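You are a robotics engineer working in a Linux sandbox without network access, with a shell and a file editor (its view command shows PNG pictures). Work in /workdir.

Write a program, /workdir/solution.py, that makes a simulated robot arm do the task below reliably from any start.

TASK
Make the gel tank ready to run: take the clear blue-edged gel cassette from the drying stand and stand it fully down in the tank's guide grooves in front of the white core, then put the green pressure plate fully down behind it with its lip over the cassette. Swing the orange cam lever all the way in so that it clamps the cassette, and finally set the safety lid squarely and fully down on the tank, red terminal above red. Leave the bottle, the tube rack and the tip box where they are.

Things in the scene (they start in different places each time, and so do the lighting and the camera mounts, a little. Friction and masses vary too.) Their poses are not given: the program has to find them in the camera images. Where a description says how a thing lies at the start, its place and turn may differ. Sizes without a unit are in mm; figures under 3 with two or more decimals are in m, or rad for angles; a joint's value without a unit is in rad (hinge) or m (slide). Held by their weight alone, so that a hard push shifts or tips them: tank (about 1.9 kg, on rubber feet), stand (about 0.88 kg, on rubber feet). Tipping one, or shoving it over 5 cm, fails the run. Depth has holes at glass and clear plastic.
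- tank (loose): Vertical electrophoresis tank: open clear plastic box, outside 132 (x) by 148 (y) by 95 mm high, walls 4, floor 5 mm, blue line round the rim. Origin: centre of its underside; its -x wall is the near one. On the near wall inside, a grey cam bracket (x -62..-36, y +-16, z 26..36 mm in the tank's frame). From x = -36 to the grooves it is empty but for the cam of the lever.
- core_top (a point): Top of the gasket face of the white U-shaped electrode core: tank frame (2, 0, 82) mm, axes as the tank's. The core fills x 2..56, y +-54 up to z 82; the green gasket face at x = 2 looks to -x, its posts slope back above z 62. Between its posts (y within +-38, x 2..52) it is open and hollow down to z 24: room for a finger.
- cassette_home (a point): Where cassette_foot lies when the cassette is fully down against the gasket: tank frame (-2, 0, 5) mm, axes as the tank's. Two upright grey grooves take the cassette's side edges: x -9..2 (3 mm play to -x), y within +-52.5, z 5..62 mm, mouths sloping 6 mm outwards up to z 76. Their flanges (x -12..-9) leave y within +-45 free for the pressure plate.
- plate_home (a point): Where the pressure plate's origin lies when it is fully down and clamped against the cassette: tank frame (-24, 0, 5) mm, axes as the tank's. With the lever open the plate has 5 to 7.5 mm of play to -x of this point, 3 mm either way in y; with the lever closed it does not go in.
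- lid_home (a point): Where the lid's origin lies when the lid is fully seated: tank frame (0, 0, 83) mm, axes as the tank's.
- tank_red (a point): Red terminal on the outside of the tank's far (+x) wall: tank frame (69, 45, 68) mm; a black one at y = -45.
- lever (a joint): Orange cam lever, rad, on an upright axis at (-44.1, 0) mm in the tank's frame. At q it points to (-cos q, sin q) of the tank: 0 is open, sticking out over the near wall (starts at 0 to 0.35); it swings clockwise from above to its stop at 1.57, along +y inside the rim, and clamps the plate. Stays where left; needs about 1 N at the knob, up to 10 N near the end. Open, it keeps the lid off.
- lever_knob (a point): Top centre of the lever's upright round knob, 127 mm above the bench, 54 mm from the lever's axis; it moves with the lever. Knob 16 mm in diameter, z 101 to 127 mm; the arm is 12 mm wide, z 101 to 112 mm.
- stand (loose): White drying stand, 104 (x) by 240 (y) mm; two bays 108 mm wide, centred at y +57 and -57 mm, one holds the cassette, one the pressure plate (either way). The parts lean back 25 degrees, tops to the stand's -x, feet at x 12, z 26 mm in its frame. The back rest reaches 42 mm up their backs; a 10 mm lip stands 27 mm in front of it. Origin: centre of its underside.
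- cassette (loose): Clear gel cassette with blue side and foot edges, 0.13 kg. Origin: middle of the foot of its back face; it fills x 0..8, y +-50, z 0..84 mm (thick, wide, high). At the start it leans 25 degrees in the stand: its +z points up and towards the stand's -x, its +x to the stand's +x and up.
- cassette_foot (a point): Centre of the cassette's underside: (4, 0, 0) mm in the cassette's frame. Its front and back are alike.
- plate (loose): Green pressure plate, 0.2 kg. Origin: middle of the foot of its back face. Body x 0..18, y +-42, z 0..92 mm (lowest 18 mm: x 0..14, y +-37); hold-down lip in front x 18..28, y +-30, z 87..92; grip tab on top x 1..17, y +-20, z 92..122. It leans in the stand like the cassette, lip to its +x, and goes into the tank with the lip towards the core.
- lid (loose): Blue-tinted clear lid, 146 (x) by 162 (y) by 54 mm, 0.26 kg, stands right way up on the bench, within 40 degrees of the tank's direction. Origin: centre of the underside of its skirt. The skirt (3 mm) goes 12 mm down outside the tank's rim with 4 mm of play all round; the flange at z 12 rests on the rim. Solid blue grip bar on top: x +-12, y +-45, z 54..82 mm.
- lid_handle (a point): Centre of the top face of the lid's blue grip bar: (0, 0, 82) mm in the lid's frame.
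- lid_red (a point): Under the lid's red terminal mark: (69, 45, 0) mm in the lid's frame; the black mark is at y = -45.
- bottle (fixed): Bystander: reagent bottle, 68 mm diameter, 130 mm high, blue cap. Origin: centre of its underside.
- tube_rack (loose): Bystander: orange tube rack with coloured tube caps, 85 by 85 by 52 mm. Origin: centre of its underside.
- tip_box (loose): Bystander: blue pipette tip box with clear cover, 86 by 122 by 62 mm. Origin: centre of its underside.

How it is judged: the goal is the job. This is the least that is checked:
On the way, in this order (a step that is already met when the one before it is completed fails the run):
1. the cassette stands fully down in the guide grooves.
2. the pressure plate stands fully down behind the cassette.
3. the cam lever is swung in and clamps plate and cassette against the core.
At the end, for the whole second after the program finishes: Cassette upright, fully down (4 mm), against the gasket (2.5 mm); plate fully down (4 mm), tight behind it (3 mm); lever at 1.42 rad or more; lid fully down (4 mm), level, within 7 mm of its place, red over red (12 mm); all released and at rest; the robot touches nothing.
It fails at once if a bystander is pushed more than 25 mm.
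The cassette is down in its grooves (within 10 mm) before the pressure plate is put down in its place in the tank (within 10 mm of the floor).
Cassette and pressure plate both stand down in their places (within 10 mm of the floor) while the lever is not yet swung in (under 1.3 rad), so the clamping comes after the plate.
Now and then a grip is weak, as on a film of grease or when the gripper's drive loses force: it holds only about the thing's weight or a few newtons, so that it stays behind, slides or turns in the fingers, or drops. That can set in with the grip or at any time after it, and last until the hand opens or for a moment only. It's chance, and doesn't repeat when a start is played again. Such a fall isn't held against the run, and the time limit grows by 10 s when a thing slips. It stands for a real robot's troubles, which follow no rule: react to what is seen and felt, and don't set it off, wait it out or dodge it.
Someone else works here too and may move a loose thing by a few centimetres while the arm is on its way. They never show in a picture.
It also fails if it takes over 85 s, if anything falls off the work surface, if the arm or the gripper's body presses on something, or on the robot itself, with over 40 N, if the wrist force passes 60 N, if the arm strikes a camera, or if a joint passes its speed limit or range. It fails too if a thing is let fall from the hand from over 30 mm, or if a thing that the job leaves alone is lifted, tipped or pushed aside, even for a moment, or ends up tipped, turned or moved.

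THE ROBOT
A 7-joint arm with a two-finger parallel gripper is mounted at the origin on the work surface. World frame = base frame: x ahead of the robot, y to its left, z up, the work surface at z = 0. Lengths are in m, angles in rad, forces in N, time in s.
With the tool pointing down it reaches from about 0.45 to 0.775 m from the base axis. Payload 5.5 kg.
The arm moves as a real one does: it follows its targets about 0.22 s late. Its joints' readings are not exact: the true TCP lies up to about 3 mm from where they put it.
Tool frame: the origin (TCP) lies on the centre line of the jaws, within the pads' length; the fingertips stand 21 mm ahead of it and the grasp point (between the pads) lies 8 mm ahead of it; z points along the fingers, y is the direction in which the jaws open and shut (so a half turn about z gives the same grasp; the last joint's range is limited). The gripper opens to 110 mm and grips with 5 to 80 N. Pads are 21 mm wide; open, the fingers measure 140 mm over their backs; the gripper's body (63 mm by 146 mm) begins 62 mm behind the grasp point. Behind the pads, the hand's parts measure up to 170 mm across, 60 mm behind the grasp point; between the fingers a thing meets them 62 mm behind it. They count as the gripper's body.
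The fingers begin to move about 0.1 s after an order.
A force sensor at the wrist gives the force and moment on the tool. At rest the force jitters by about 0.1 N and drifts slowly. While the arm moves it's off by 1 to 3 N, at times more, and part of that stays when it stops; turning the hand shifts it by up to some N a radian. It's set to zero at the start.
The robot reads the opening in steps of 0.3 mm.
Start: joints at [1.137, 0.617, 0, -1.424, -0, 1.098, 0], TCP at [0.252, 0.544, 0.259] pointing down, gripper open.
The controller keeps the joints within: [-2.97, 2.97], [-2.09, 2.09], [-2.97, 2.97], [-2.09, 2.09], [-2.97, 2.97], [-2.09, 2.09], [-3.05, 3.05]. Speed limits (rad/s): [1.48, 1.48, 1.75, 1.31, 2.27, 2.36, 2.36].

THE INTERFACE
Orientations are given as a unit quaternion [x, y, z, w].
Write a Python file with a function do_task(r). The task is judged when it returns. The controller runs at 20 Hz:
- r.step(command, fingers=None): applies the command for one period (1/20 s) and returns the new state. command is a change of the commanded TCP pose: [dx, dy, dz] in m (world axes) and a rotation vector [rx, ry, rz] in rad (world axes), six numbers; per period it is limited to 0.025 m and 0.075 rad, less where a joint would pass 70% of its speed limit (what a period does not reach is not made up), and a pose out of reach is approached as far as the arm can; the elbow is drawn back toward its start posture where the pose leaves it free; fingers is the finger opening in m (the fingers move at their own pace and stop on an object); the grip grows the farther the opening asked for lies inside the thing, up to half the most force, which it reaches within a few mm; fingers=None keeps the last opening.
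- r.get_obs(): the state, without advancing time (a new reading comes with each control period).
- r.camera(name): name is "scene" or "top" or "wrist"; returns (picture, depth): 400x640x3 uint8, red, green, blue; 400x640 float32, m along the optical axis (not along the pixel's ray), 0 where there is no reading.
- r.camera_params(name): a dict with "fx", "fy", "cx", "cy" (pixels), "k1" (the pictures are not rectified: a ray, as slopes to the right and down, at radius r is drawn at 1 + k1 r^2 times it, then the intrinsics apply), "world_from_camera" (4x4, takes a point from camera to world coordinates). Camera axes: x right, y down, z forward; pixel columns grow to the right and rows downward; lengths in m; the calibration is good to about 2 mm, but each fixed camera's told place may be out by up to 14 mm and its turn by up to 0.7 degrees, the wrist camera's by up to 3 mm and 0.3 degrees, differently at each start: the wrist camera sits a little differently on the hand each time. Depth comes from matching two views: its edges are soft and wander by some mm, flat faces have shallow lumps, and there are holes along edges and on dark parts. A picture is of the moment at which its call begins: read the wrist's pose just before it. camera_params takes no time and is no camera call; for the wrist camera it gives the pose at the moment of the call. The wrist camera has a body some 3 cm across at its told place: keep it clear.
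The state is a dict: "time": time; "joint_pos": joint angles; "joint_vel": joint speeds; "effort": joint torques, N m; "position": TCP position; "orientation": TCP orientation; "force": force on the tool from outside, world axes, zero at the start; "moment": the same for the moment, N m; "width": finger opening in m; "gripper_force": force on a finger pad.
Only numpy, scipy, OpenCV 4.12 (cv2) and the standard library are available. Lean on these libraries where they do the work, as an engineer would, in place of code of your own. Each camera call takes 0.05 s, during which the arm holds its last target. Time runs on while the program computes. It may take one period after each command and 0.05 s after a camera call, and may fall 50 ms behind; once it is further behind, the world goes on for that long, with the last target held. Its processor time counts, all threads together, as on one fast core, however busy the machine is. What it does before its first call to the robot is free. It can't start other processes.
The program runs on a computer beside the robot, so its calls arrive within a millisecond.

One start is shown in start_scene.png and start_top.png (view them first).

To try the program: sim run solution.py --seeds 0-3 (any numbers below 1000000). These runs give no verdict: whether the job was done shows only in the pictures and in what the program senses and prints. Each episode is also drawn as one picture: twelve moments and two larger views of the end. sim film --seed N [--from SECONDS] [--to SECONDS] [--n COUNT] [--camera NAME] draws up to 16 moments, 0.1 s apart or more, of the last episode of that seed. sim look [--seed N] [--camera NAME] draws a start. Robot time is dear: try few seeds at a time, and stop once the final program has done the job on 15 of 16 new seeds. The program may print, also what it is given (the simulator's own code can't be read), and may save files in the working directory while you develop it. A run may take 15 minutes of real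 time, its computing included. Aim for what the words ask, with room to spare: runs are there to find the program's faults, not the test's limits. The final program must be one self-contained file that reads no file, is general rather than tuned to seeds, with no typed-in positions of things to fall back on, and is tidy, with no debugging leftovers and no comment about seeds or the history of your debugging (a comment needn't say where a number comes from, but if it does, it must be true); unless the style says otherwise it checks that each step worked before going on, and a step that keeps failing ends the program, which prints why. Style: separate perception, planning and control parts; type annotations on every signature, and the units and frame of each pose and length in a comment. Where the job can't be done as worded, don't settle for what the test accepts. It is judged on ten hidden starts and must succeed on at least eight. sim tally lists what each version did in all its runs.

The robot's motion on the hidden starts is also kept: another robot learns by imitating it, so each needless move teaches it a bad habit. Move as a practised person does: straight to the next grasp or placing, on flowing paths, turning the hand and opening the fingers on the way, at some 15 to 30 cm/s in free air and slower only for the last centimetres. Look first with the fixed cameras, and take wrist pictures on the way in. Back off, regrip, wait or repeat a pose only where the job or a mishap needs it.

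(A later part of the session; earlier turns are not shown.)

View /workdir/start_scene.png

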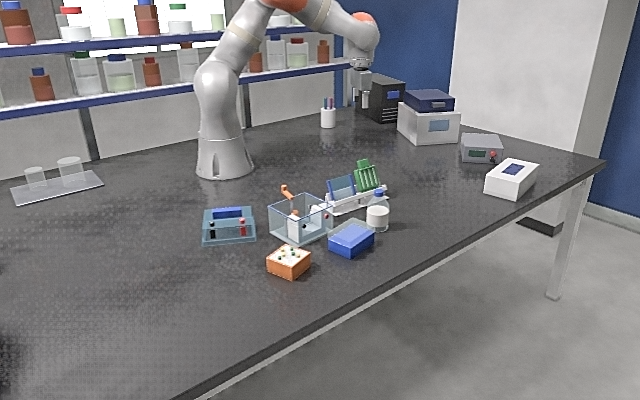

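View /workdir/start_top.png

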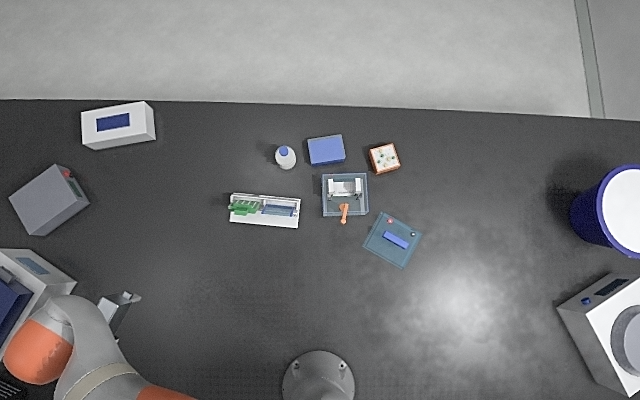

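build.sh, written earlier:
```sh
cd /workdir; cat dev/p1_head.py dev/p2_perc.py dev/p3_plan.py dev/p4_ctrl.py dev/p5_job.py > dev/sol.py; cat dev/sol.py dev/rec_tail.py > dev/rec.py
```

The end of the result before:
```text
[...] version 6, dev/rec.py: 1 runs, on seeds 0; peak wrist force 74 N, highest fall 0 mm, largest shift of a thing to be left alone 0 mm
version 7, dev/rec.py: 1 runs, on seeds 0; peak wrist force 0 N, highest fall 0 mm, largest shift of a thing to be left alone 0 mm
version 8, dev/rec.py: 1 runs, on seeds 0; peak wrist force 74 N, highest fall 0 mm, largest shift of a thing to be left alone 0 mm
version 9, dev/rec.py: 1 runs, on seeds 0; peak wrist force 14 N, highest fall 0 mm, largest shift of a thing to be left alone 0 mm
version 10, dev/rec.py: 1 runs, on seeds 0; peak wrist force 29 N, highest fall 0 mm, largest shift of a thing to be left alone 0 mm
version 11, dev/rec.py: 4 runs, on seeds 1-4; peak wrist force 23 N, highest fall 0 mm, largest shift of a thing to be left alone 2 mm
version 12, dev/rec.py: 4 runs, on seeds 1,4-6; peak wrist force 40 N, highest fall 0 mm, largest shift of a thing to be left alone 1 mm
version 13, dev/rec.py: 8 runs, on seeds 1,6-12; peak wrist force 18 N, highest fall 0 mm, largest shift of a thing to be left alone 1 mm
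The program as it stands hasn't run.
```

```bash
cd /workdir && grep -v watch_tank data/log_978b.txt | tail -32; echo; grep -v watch_tank data/log_7618.txt | sed -n 15,60p; cat dev/tr.py dev/fr.py dev/ov.py dev/ed.py dev/replay.py
```

View /workdir/pics/film_37_1.png

View /workdir/pics/film_37_9.png

```text
# 25.55 watch_part True lid [511.4 371.4  -3.5   0.    0.   -3.8] [1.0]
# 25.80 watch_part True lid [511.2 371.6  -3.5   0.    0.   -3.9] [1.0]
# 26.05 watch_part True lid [511.2 371.8  -3.3   0.    0.   -3.8] [1.0]
# 26.30 watch_part True lid [511.  371.8  -3.2   0.    0.   -3.4] [1.0]
# 26.55 watch_part True lid [510.8 372.5  -3.2   0.    0.   -3.8] [1.0]
# 26.95 pick None [ 0.71  0.94 -0.13 -1.38  0.14  0.83  2.18] [-0.02 -0.99  2.28] [1.0]
# 27.05 watch_load False [   0.1   -0.1   77.8 -127.3 -127.2    0.1] [ -1.9 253.6 -82.9  -0.    0.  -17.1] 40.0 [0.0, 0.0]
# 27.30 watch_load False [   0.2   -0.1   77.8 -127.3 -127.1    0.2] [ -2.1 253.7 -77.4   0.    0.1 -17.1] 29.1 [0.0, 0.0]
# 27.55 watch_load False [   0.2   -0.1   77.8 -127.3 -127.1    0.2] [ -1.9 253.9 -47.9   0.    0.1 -17.1] 0.0 [0.0, 0.0]
 27.6 s: lid: it has left the fingers
# 28.65 looks_seated False [0.0, 0.0]
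# 28.70 watch_part True lid [513.2 371.3  -2.9  -0.6  -1.7  -3.8] [1.0]
# 28.95 watch_part True lid [513.8 371.5  -2.9  -0.3  -2.1  -3.8] [1.0]
# 29.20 watch_part True lid [514.1 371.3  -2.9  -0.6  -2.4  -3.8] [1.0]
# 29.45 watch_part True lid [513.6 371.6  -2.8  -0.3  -2.1  -4. ] [1.0]
# 29.70 watch_part True lid [513.4 371.9  -2.7  -0.2  -1.9  -3.9] [1.0]
# 29.95 watch_part True lid [512.1 372.   -2.7  -0.1  -1.   -3.8] [1.0]
# 30.20 watch_part True lid [510.9 372.6  -2.7  -0.2  -0.1  -4. ] [1.0]
# 30.60 pick None [ 0.66  0.94 -0.04 -1.38  0.03  0.83  2.25] [ 0.57 -0.83  1.47] [1.0]
# 30.70 watch_load False [   0.2   -0.    78.  -127.3 -127.2    0.1] [ -1.5 253.7 -82.6  -0.2  -0.2 -17.3] 39.9 [0.0, 0.0]
# 30.95 watch_load False [   0.5   -0.1   78.1 -127.2 -127.     0.3] [ -1.9 254.1 -77.3  -0.   -0.  -17.3] 31.3 [0.0, 0.0]
# 31.20 watch_load False [   0.7   -0.2   78.3 -127.1 -126.9    0.6] [ -1.7 254.5 -48.1   0.2  -0.  -17.3] 31.3 [0.0, 0.0]
# 31.45 watch_load False [   0.7   -0.2   78.4 -127.2 -126.9    0.6] [ -1.2 254.6   6.3   0.1  -0.  -17.2] 31.3 [0.0, 0.0]
# 31.70 watch_load False [   0.8   -0.3   78.5 -127.2 -126.9    0.5] [ -1.1 240.5  59.8  -0.   -0.1 -16.2] 31.3 [0.0, 0.0]
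# 31.95 watch_load False [   0.8   -0.3   78.6 -127.2 -126.8    0.6] [ -0.4 187.5  77.   -0.   -0.1 -12.6] 31.3 [0.0, 0.0]
# 32.20 watch_load True [   0.9   -0.4   78.5 -127.3 -126.7    0.6] [ -0.4 120.7  79.6  -0.   -0.   -8. ] 31.3 [1.0]
# 32.45 watch_load True [   1.    -0.4   78.4 -127.3 -126.7    0.7] [ 0.9 52.4 79.5 -0.1  0.  -3.5] 31.3 [1.0]
# 32.70 watch_load True [   1.2   -0.5   78.5 -127.3 -126.6    0.7] [ 0.8 10.1 65.5 -0.   0.  -0.7] 40.0 [1.0]
# 32.95 watch_load True [   1.1   -0.5   78.6 -127.4 -126.6    0.7] [ 0.3  0.9 41.7 -0.1  0.1  0.1] 12.9 [1.0]
# 33.85 set_down None [-0.1 -0.2  0.8 -0.1  0.  -0. ] [ 0.83 -0.98  3.51] [1.0]
# 35.00 looks_seated True [1.0]
 35.0 s: the lid is in place

# 4.51 watch_load False [   1.4    3.5   76.7  126.6 -127.1   -2. ] [ 33.6 359.9 157.5  -0.2  -1.6   6.9] 39.8 [0.0, 0.0]
# 4.76 watch_load False [   1.6    3.5   76.8  126.5 -127.    -2.1] [ 27.1 290.6 158.1  -0.2  -1.2   5.6] 39.8 [0.0, 0.0]
# 5.01 watch_load False [   1.     3.5   77.3  126.8 -127.2   -1.6] [ 20.8 221.9 157.4   0.5  -1.    4.3] 39.8 [0.0, 0.0]
# 5.26 watch_load False [   0.5    3.5   77.7  127.  -127.4   -1.1] [ 14.7 153.1 157.    1.   -0.9   3. ] 39.8 [0.0, 0.0]
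# 5.51 watch_load False [  -0.     3.5   78.1 -126.9  127.4    0.6] [  8.6  83.9 156.7   1.3  -0.9   1.7] 39.8 [0.0, 0.0]
# 5.76 watch_load True [  -0.4    3.4   78.2 -126.8  127.3    0.3] [ 17.8  29.7 147.8   1.1  -0.9   0.4] 39.8 [0.91]
# 6.01 watch_load True [  -0.7    3.3   77.3 -126.7  127.2    0.2] [ 34.8  19.8 132.1   0.9  -0.8   0.1] 39.8 [0.91]
# 6.26 watch_load True [  -0.9    3.2   77.6 -126.5  127.2    0.1] [ 29.1  15.6 123.9   0.8  -0.8   0.2] 39.8 [0.99]
# 6.51 watch_load True [  -0.8    3.2   77.3 -126.5  127.2    0.1] [ 14.6   7.3 114.9   0.4  -0.5   0.2] 39.8 [0.99]
# 6.76 watch_load True [  -0.7    3.3   77.9 -126.6  127.2    0.1] [ 2.6  0.9 95.9  0.1 -0.3  0.1] 12.9 [1.0]
# 7.01 watch_load True [  -0.7    3.3   77.9 -126.6  127.2    0.1] [ 0.1 -0.2 74.  -0.  -0.2 -0. ] 12.9 [1.0]
# 7.26 watch_load True [  -0.7    3.3   77.9 -126.6  127.2    0.1] [-0.1 -0.3 51.6 -0.  -0.2 -0.1] 12.9 [1.0]
# 8.31 set_down None [ 0.  -0.1  0.6  0.  -0.2  0. ] [-3.32  1.14 20.55] [1.0]
# 9.06 looks_seated True [1.0]
  9.1 s: the cassette is in place
# 10.06 watch_part False plate [596.3 300.4  23.4   3.7 -24.8  16.7] [0.0, 0.0]
# 10.31 watch_part True plate [598.6 300.5  23.2   3.8 -24.8  17.1] [0.73, 0.65]
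# 10.56 watch_part True plate [598.3 301.6  23.2   4.1 -24.8  18.4] [0.93]
# 10.81 watch_part True plate [598.  301.1  23.2   4.1 -24.8  18.3] [0.99]
# 11.06 watch_part True plate [598.1 300.4  23.3   4.  -24.8  18. ] [0.96]
# 11.31 watch_part True plate [598.1 300.   23.2   3.9 -24.8  17.4] [0.91]
# 11.56 watch_part True plate [598.3 300.   23.2   3.8 -24.8  17.3] [0.99]
# 12.06 pick None [ 0.69  0.71 -0.24 -1.77  0.22  0.26  0.03] [-1.34 -0.64  2.2 ] [0.99]
# 12.16 watch_load False [   9.1   -0.1  116.6   -0.  -179.8   -0. ] [150.9 386.6  20.4   2.  -24.7   9.4] 40.0 [0.0, 0.0]
# 12.41 watch_load False [   9.2   -0.2  116.6   -0.  -179.7   -0.1] [150.6 386.5  25.7   2.  -24.5   9.3] 40.0 [0.0, 0.0]
# 12.66 watch_load False [   9.1   -0.2  116.7   -0.1 -179.6   -0. ] [149.  386.5  53.2   1.9 -23.5   9.4] 40.0 [0.0, 0.0]
 12.9 s: the plate has slipped 8 mm in the fingers
# 12.91 watch_load False [  16.6   -0.9  118.2    0.2 -175.9   -0.3] [131.8 383.3  83.4   1.  -13.8   9.2] 40.0 [0.0, 0.0]
# 13.16 watch_load False [  16.6   -0.9  118.2    0.3 -175.9   -0.4] [111.5 370.4 120.4   0.1  -5.    9. ] 40.0 [0.0, 0.0]
# 13.41 watch_load False [  16.5   -0.9  118.2    0.3 -176.    -0.4] [ 90.4 320.3 146.   -0.4  -1.2   7.8] 40.0 [0.0, 0.0]
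# 13.66 watch_load False [  16.4   -0.9  118.4    0.3 -176.1   -0.5] [ 72.6 255.4 153.2  -0.4  -1.2   6.2] 40.0 [0.0, 0.0]
# 13.91 watch_load True [  16.2   -0.9  118.3    0.3 -176.2   -0.5] [ 53.8 190.5 153.1  -0.3  -1.2   4.6] 40.0 [1.0]
# 14.16 watch_load True [  16.1   -0.8  118.3    0.3 -176.2   -0.5] [ 36.  123.8 153.7  -0.2  -1.1   3. ] 40.0 [1.0]
# 14.41 watch_load True [  16.    -0.7  118.4    0.3 -176.3   -0.4] [ 18.5  57.1 153.6  -0.   -1.1   1.3] 40.0 [1.0]
# 14.66 watch_load True [  15.9   -0.8  118.5    0.3 -176.3   -0.5] [  5.8  11.2 141.    0.   -1.    0.2] 40.0 [1.0]
# 14.91 watch_load True [  15.8   -0.8  118.4    0.3 -176.4   -0.5] [  1.8   0.1 115.1  -0.   -0.7   0. ] 18.8 [1.0]
# 15.16 watch_load True [  15.8   -0.8  118.4    0.3 -176.4   -0.5] [ 0.8 -1.4 91.5 -0.  -0.6  0. ] 12.5 [1.0]
# 15.41 watch_load True [  15.8   -0.8  118.4    0.3 -176.4   -0.5] [ 0.5 -1.5 69.  -0.  -0.5  0. ] 12.5 [1.0]
# 15.66 watch_load True [  15.8   -0.8  118.4    0.3 -176.4   -0.5] [ 0.6 -1.3 46.5 -0.  -0.5  0.1] 12.5 [1.0]
# 16.76 set_down None [ 0.3  0.1 -0.   0.  -0.2  0. ] [-1.32  1.67 12.11] [1.0]
# 17.26 looks_seated True [1.0]
 17.3 s: the plate is in place
 21.2 s: the lever is in at 1.57 rad
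# 21.91 watch_part False lid [ 461.7 -371.1   -5.4    0.     0.   -22.9] [0.0, 0.0]
# 22.16 watch_part True lid [ 446.3 -377.1   -1.6    0.     0.   -24. ] [0.92]
# 22.41 watch_part True lid [ 447.1 -377.9   -2.     0.     0.   -22.3] [1.0]
import pickle,sys,numpy as np
from scipy.spatial.transform import Rotation as R
np.set_printoptions(precision=2,suppress=True,linewidth=220)
from util import load; fr,st=load(sys.argv[1]); a,b=float(sys.argv[2]),float(sys.argv[3]); k=int(sys.argv[4]) if len(sys.argv)>4 else 1
for o,c,f in st[::k]:
    if a<=o['time']<=b: print('%.2f'%o['time'],(o['position']*1000).round(1),'cmd',(c[:3]*1000).round(1),(c[3:]*100).round(1),'F',o['force'].round(1),'w %.1f/%.1f g %.1f'%(o['width']*1000,(f or 0)*1000,o['gripper_force']),o['joint_pos'] if len(sys.argv)>5 else '')
import pickle,sys,numpy as np,cv2
from util import hmap
from util import load; fr,st=load(sys.argv[1]); T=[]
for t in sys.argv[2:]:
    d=t.endswith('d'); t=float(t.rstrip('d')); f=min(fr,key=lambda f:abs(f[1]['time']-t)); im=hmap(f[2],f[4],-0.02,0.25) if d else f[3][...,::-1].copy(); cv2.putText(im,'%.2f'%f[1]['time'],(5,20),0,0.6,(0,255,255),2); T.append(im)
while len(T)%3: T.append(T[0]*0)
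cv2.imwrite('pics/a.png',np.vstack([np.hstack(T[i:i+3]) for i in range(0,len(T),3)]))
from sol import *
from util import load
import sol
np.set_printoptions(precision=2,suppress=True,linewidth=200)
def tool(o): return make_pose(o['position'],Rotation.from_quat(o['orientation']).as_rotvec())
class Run:
    def __init__(s,tag):
        s.fr,s.st=load(tag); n,o,p,im,dep=s.fr[1]; s.m=calibrate_mount(View(im,dep,p,p['world_from_camera'],tool(o)))
    def view(s,t):
        n,o,p,im,dep=min(s.fr,key=lambda f:abs(f[1]['time']-t)); T=tool(o)
        return View(im,dep,p,shifted(p['world_from_camera'],T[:3,:3]@s.m*(n=='wrist')),T)
def P(*a): return make_pose(np.array(a[:3])*MM,np.radians(a[3:]))
def DD(p): return np.r_[p[:3,3]*1000, np.degrees(Rotation.from_matrix(p[:3,:3]).as_rotvec())].round(1)
def zoom(v,box,items,s=5,mask=None):
    x0,y0,x1,y1=box; im=cv2.resize(v.rgb[y0:y1,x0:x1],None,fx=s,fy=s,interpolation=cv2.INTER_CUBIC)
    if mask is not None:
        m=cv2.resize(mask[y0:y1,x0:x1].astype(np.uint8),None,fx=s,fy=s,interpolation=0); im[m!=cv2.erode(m,kernel(3))]=(255,255,0)
    for pose,pts,c in items:
        u,w=v.pixels(*transform(v.from_world@pose,pts).T)
        for a,b in zip(u,w): cv2.circle(im,(int(round((a-x0+.5)*s-.5)),int(round((b-y0+.5)*s-.5))),2,c,-1)
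    return im[...,::-1]
def eye(v,p): return transform(inverse(p),v.camera[:3,3])
def sub(f,a,b):
    f='/workdir/'+f; s=open(f).read(); assert s.count(a)==1,(f,s.count(a),a); open(f,'w').write(s.replace(a,b))
def between(f,a,b,new):
    f='/workdir/'+f; s=open(f).read(); i=s.index(a); j=s.index(b,i); open(f,'w').write(s[:i]+new+s[j:])
# replays the logged watch calls of recorded runs through the current perception
from ov import *
import sys,re,time,sol
_fit=sol.fit; ag=[]
def f2(*a):
    x=_fit(*a); ag.append(round(x[1],2)); return x
sol.fit=f2
def pose(s): return P(*map(float,s.split()))
rng=np.random.default_rng(1)
for tag in sys.argv[2:]:
    r=Run(tag); cur={}; rows={}
    for l in open('data/log_%s.txt'%tag):
        m=re.match(r'# (\S+) watch_(tank|part) (\w+) (\w+ )?\[([^\]]*)\]',l)
        if not m: continue
        t=float(m[1]); name=(m[4] or 'tank').strip(); v=r.view(t-0.05); g=cur.get(name,pose(m[5]))
        g=shifted(v.on_bench(g),(0,0,0.026*(name in('cassette','plate'))))
        see={'tank':see_tank,'cassette':see_cassette,'plate':see_plate,'lid':see_lid}[name]
        ag.clear(); t0=time.process_time(); p=locate(v,see,g,ON_BENCH); dt=time.process_time()-t0; a=max(ag)
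        s='.' if a==0 else '%d%s'%(a*100,'x' if p is None else '(%.0f)'%(distance(p,g)*1000) if distance(p,g)>0.0015 else '')
        if p is not None:
            cur[name]=p
            if sys.argv[1]=='1':
                b=rng.uniform(0,6.28); h=shifted(p,(0.03*np.cos(b),0.03*np.sin(b),0)); q=locate(v,see,h,ON_BENCH)
                s+='-' if q is None else '!%.0f'%(distance(p,q)*1000) if distance(p,q)>0.003 else ''
        rows.setdefault(name,[]).append(s)
    for n in rows: print(tag,n,' '.join(rows[n]))
```

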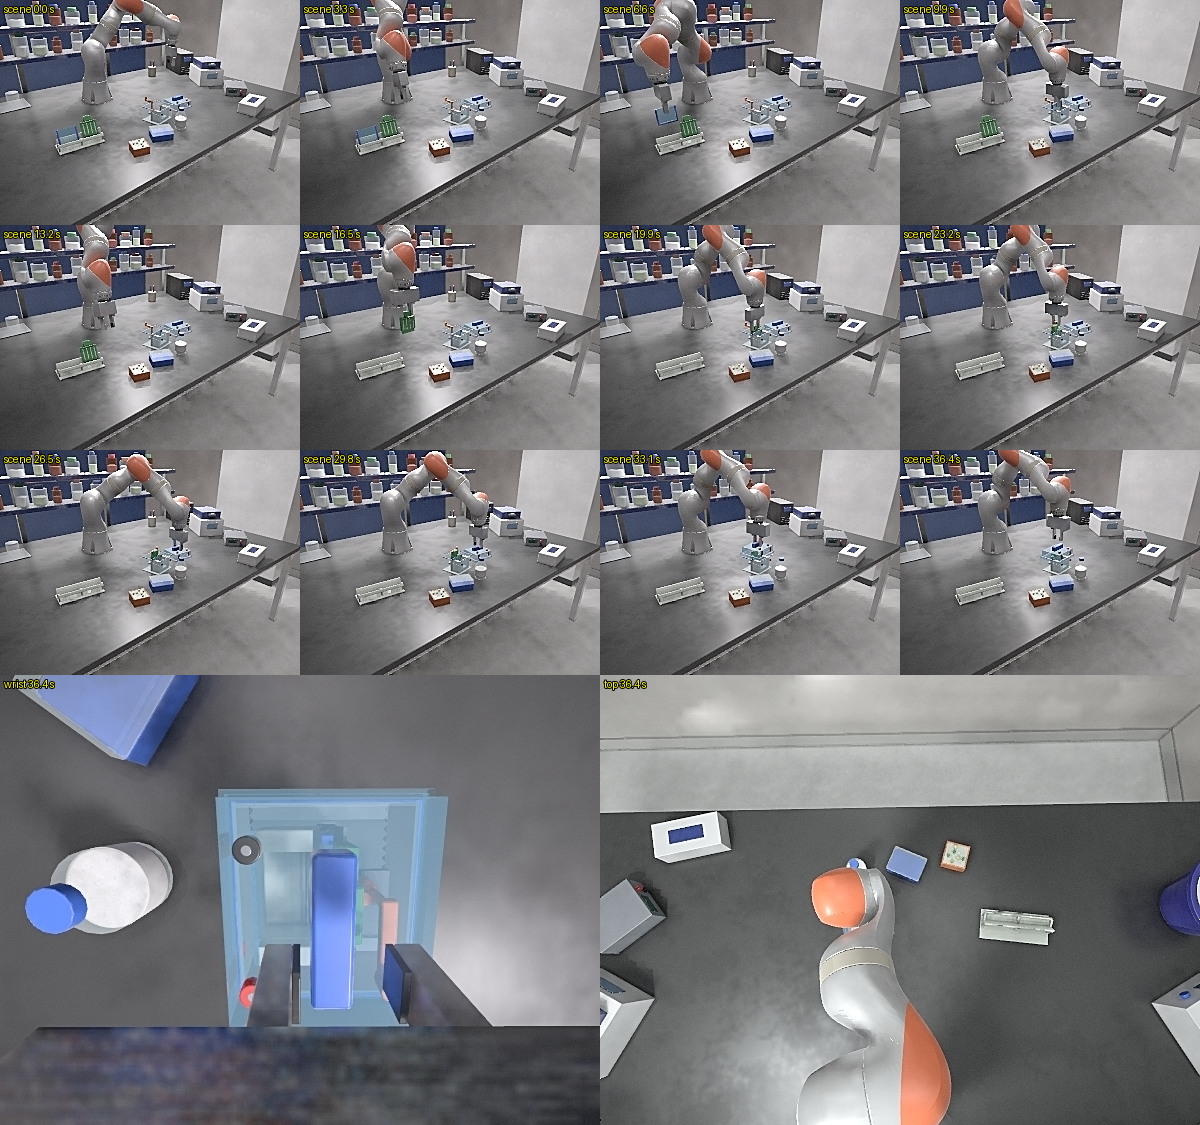

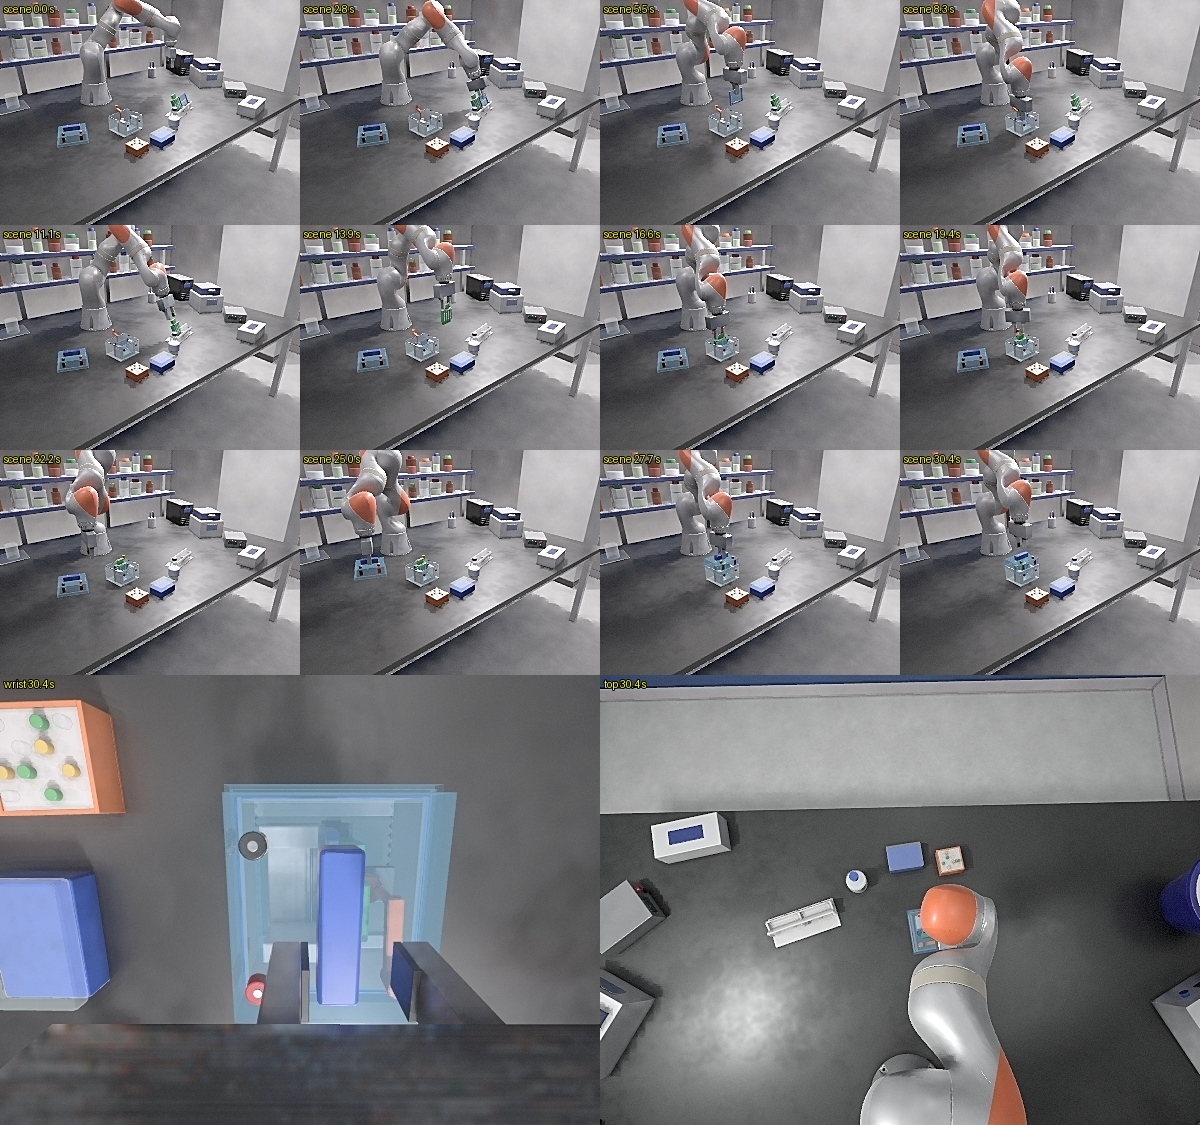

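```bash
cd /workdir && cp dev/sol.py solution.py && cp -r dev dev_v13 && cd dev && cat util.py build.sh; cd /workdir; PYTHONPATH=dev python3 -c "
from ov import *
r=Run('7618'); v=r.view(0.1); print(inverse(v.tool)@v.camera, v.lens)
for t in ['490b','978b','931d','2f16','ad99','11fe','73fb','dfbb','6c3d','7618','ac89','102a','efe2']:
    r=Run(t); v=r.view(0); k=survey_tank(v); c,p=survey_stand(v); l=survey_lid(v,k)
    f=lambda p:'(%4.0f %4.0f %4.0f)'%(p[0,3]*1000,p[1,3]*1000,np.degrees(np.arctan2(-p[0,1],p[1,1])))
    print(t,f(k),f(c),f(p),f(l))
"; grep -h "pick None" data/log_ac89.txt data/log_102a.txt data/log_6c3d.txt; sim --help
```

View /workdir/pics/tops.png

```text
import numpy as np, cv2
def rays(p):
    u,v=np.meshgrid(np.arange(640.),np.arange(400.))
    xd=(u-p['cx'])/p['fx']; yd=(v-p['cy'])/p['fy']
    x,y=xd.copy(),yd.copy()
    for _ in range(8):
        s=1+p['k1']*(x*x+y*y); x=xd/s; y=yd/s
    return np.dstack([x,y,np.ones_like(x)])
def cloud(p,dep):
    T=p['world_from_camera']
    return (rays(p)*dep[...,None])@T[:3,:3].T+T[:3,3]
def hmap(p,dep,lo=-0.02,hi=0.15):
    z=cloud(p,dep)[...,2]
    im=cv2.applyColorMap(np.clip((z-lo)/(hi-lo)*255,0,255).astype(np.uint8),cv2.COLORMAP_TURBO); im[dep==0]=0
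    return im
import pickle
def load(tag):
    fr=[];st=[]
    f=open('/workdir/data/run_%s.pkl'%tag,'rb')
    while True:
        try: x=pickle.load(f)
        except Exception: break
        if x[0]=='s': st.append(x[1:])
        else:
            A=np.fromfile('/workdir/data/fr_%s/%d'%(tag,x[4]),dtype=[('a',np.uint8,(400,640,3)),('b',np.uint16,(400,640))])[0]; fr.append(x[1:4]+(A['a'],Lazy(A['b'])))
    return fr,st
def Lazy(a): return (a/np.float32(20000)).astype(np.float32)
cd /workdir; cat dev/p1_head.py dev/p2_perc.py dev/p3_plan.py dev/p4_ctrl.py dev/p5_job.py > dev/sol.py; cat dev/sol.py dev/rec_tail.py > dev/rec.py
# 4.90 pick None [-0.77  0.68  0.29 -2.    0.29  0.16 -2.46] [3.41 1.68 3.23] [1.0]
# 12.40 pick None [-0.85  0.67  0.12 -1.83  0.62  0.4  -1.35] [-1.46  0.57  4.09] [0.86, 0.83]
# 23.90 pick None [ 0.46  0.79 -0.07 -1.7   0.08  0.66  1.91] [ 0.08 -1.01  3.99] [1.0]
# 2.90 pick None [ 1.03  0.74 -0.33 -1.9  -0.46  0.33 -0.13] [ 3.22 -2.15  8.9 ] [0.94]
# 11.45 pick None [ 0.78  0.54 -0.33 -2.05  0.09  0.44  0.64] [-0.33 -0.37  2.67] [0.98]
# 23.05 pick None [-0.5   1.   -0.1  -1.25  0.1   0.9   0.77] [-0.25  0.55  2.74] [0.98]
# 3.05 pick None [ 0.81  0.87 -0.21 -1.57 -0.31  0.39 -0.6 ] [ 3.09 -1.05  4.77] [1.0]
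# 12.00 pick None [ 0.8   0.72 -0.41 -1.81  0.16  0.28  0.39] [-0.55 -0.05  1.43] [0.99]
# 23.30 pick None [-0.27  0.84 -0.17 -1.6   0.19  0.72  1.12] [0.19 0.45 3.03] [1.0]
usage: sim [-h] {run,look,film,tally} ...

positional arguments:
  {run,look,film,tally}

options:
  -h, --help            show this help message and exit
Traceback (most recent call last):
  File "<string>", line 2, in <module>
    from ov import *
  File "/workdir/dev/ov.py", line 1, in <module>
    from sol import *
  File "/workdir/dev/sol.py", line 23, in <module>
    import cv2
ModuleNotFoundError: No module named 'cv2'
```

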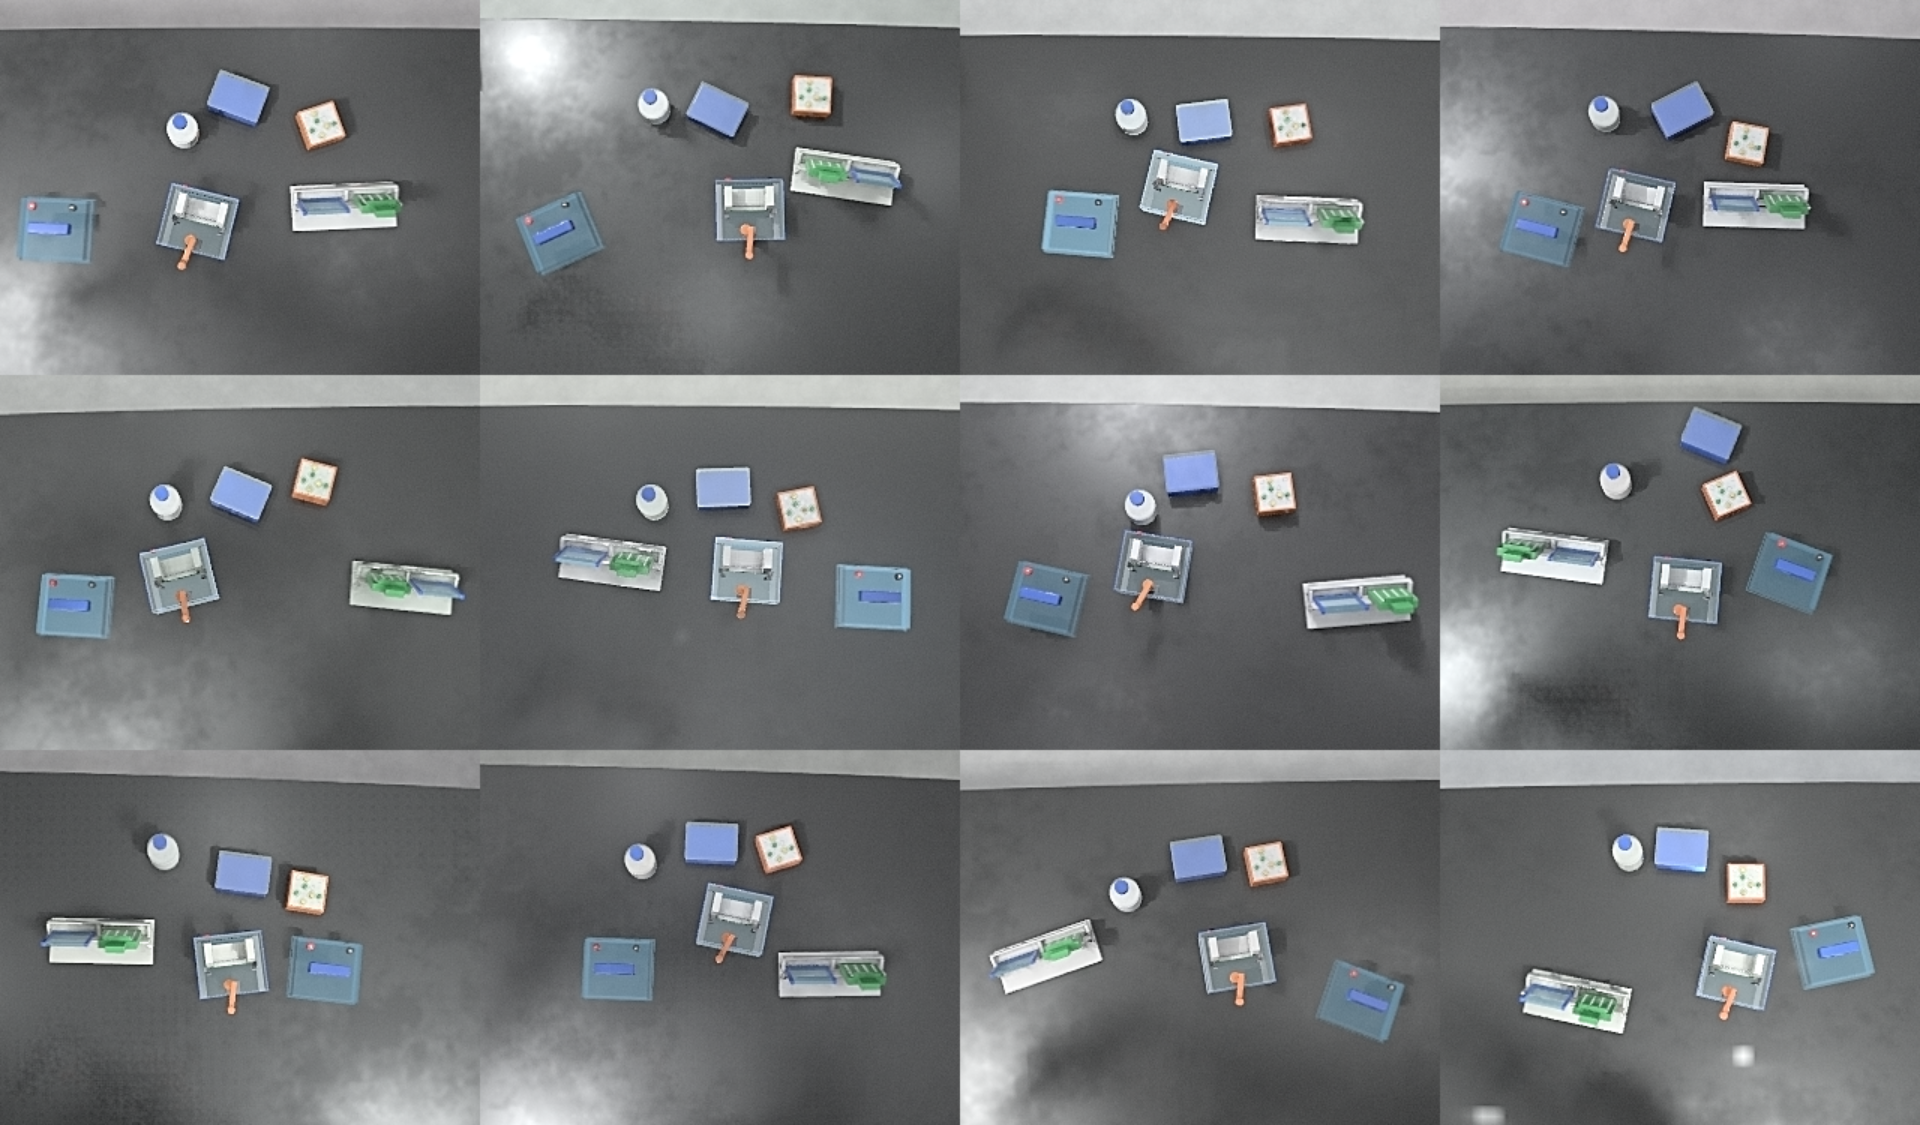

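```bash
cd /workdir; cat > dev/a.py <<'E'
from ov import *
r=Run('7618'); v=r.view(0.1); print((inverse(v.tool)@v.camera)*[1,1,1,1000], v.lens)
for t in ['490b','978b','931d','2f16','ad99','11fe','73fb','dfbb','6c3d','7618','ac89','102a','efe2']:
    r=Run(t); v=r.view(0); k=survey_tank(v); c,p=survey_stand(v); l=survey_lid(v,k)
    f=lambda p:'(%4.0f %4.0f %4.0f)'%(p[0,3]*1000,p[1,3]*1000,np.degrees(np.arctan2(-p[0,1],p[1,1])))
    print(t,f(k),f(c),f(p),f(l))
E
python3 dev/a.py; sim run --help
```

```text
[[   0.      0.97    0.26  -64.72]
 [  -1.      0.     -0.     21.6 ]
 [  -0.     -0.26    0.97 -115.08]
 [   0.      0.      0.   1000.  ]] (328.97348481543514, 328.97348481543514, 320.94347144782074, 199.3583674726423, -0.04241568782621615)
490b ( 528   76  -14) ( 575 -199    1) ( 577 -313    1) ( 520  405   -5)
978b ( 561  148   14) ( 537 -433   -7) ( 550 -320   -7) ( 502  392   -5)
931d ( 565   86  -14) ( 586 -138    1) ( 588 -252    1) ( 508  303  -14)
2f16 ( 531  -64    2) ( 624 -346   -7) ( 638 -233   -7) ( 466  372   28)
ad99 ( 596   53  -13) ( 543 -188   -2) ( 539 -302   -2) ( 517  285   -3)
11fe ( 529  -19   -8) ( 623  222   -8) ( 639  335   -8) ( 569 -273  -22)
73fb ( 581  -78   -5) ( 622  287   -5) ( 613  173   -5) ( 528 -370    0)
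dfbb ( 582  110   -7) ( 529 -296    6) ( 540 -409    6) ( 511  355  -10)
6c3d ( 535   -7    8) ( 599  350    1) ( 601  236    1) ( 531 -229   -6)
7618 ( 564  -84    8) ( 584  421   18) ( 620  313   18) ( 462 -371  -23)
ac89 ( 615  -50  -11) ( 509 -225    1) ( 512 -339    1) ( 501  215   -1)
102a ( 505 -118  -11) ( 469  300  -13) ( 444  189  -13) ( 556 -345   11)
efe2 ( 531  128   -9) ( 600 -100   -3) ( 593 -214   -3) ( 492  379    6)
usage: sim run [-h] [--seeds SEEDS] [--film] program

positional arguments:
  program

options:
  -h, --help     show this help message and exit
  --seeds SEEDS
  --film
```

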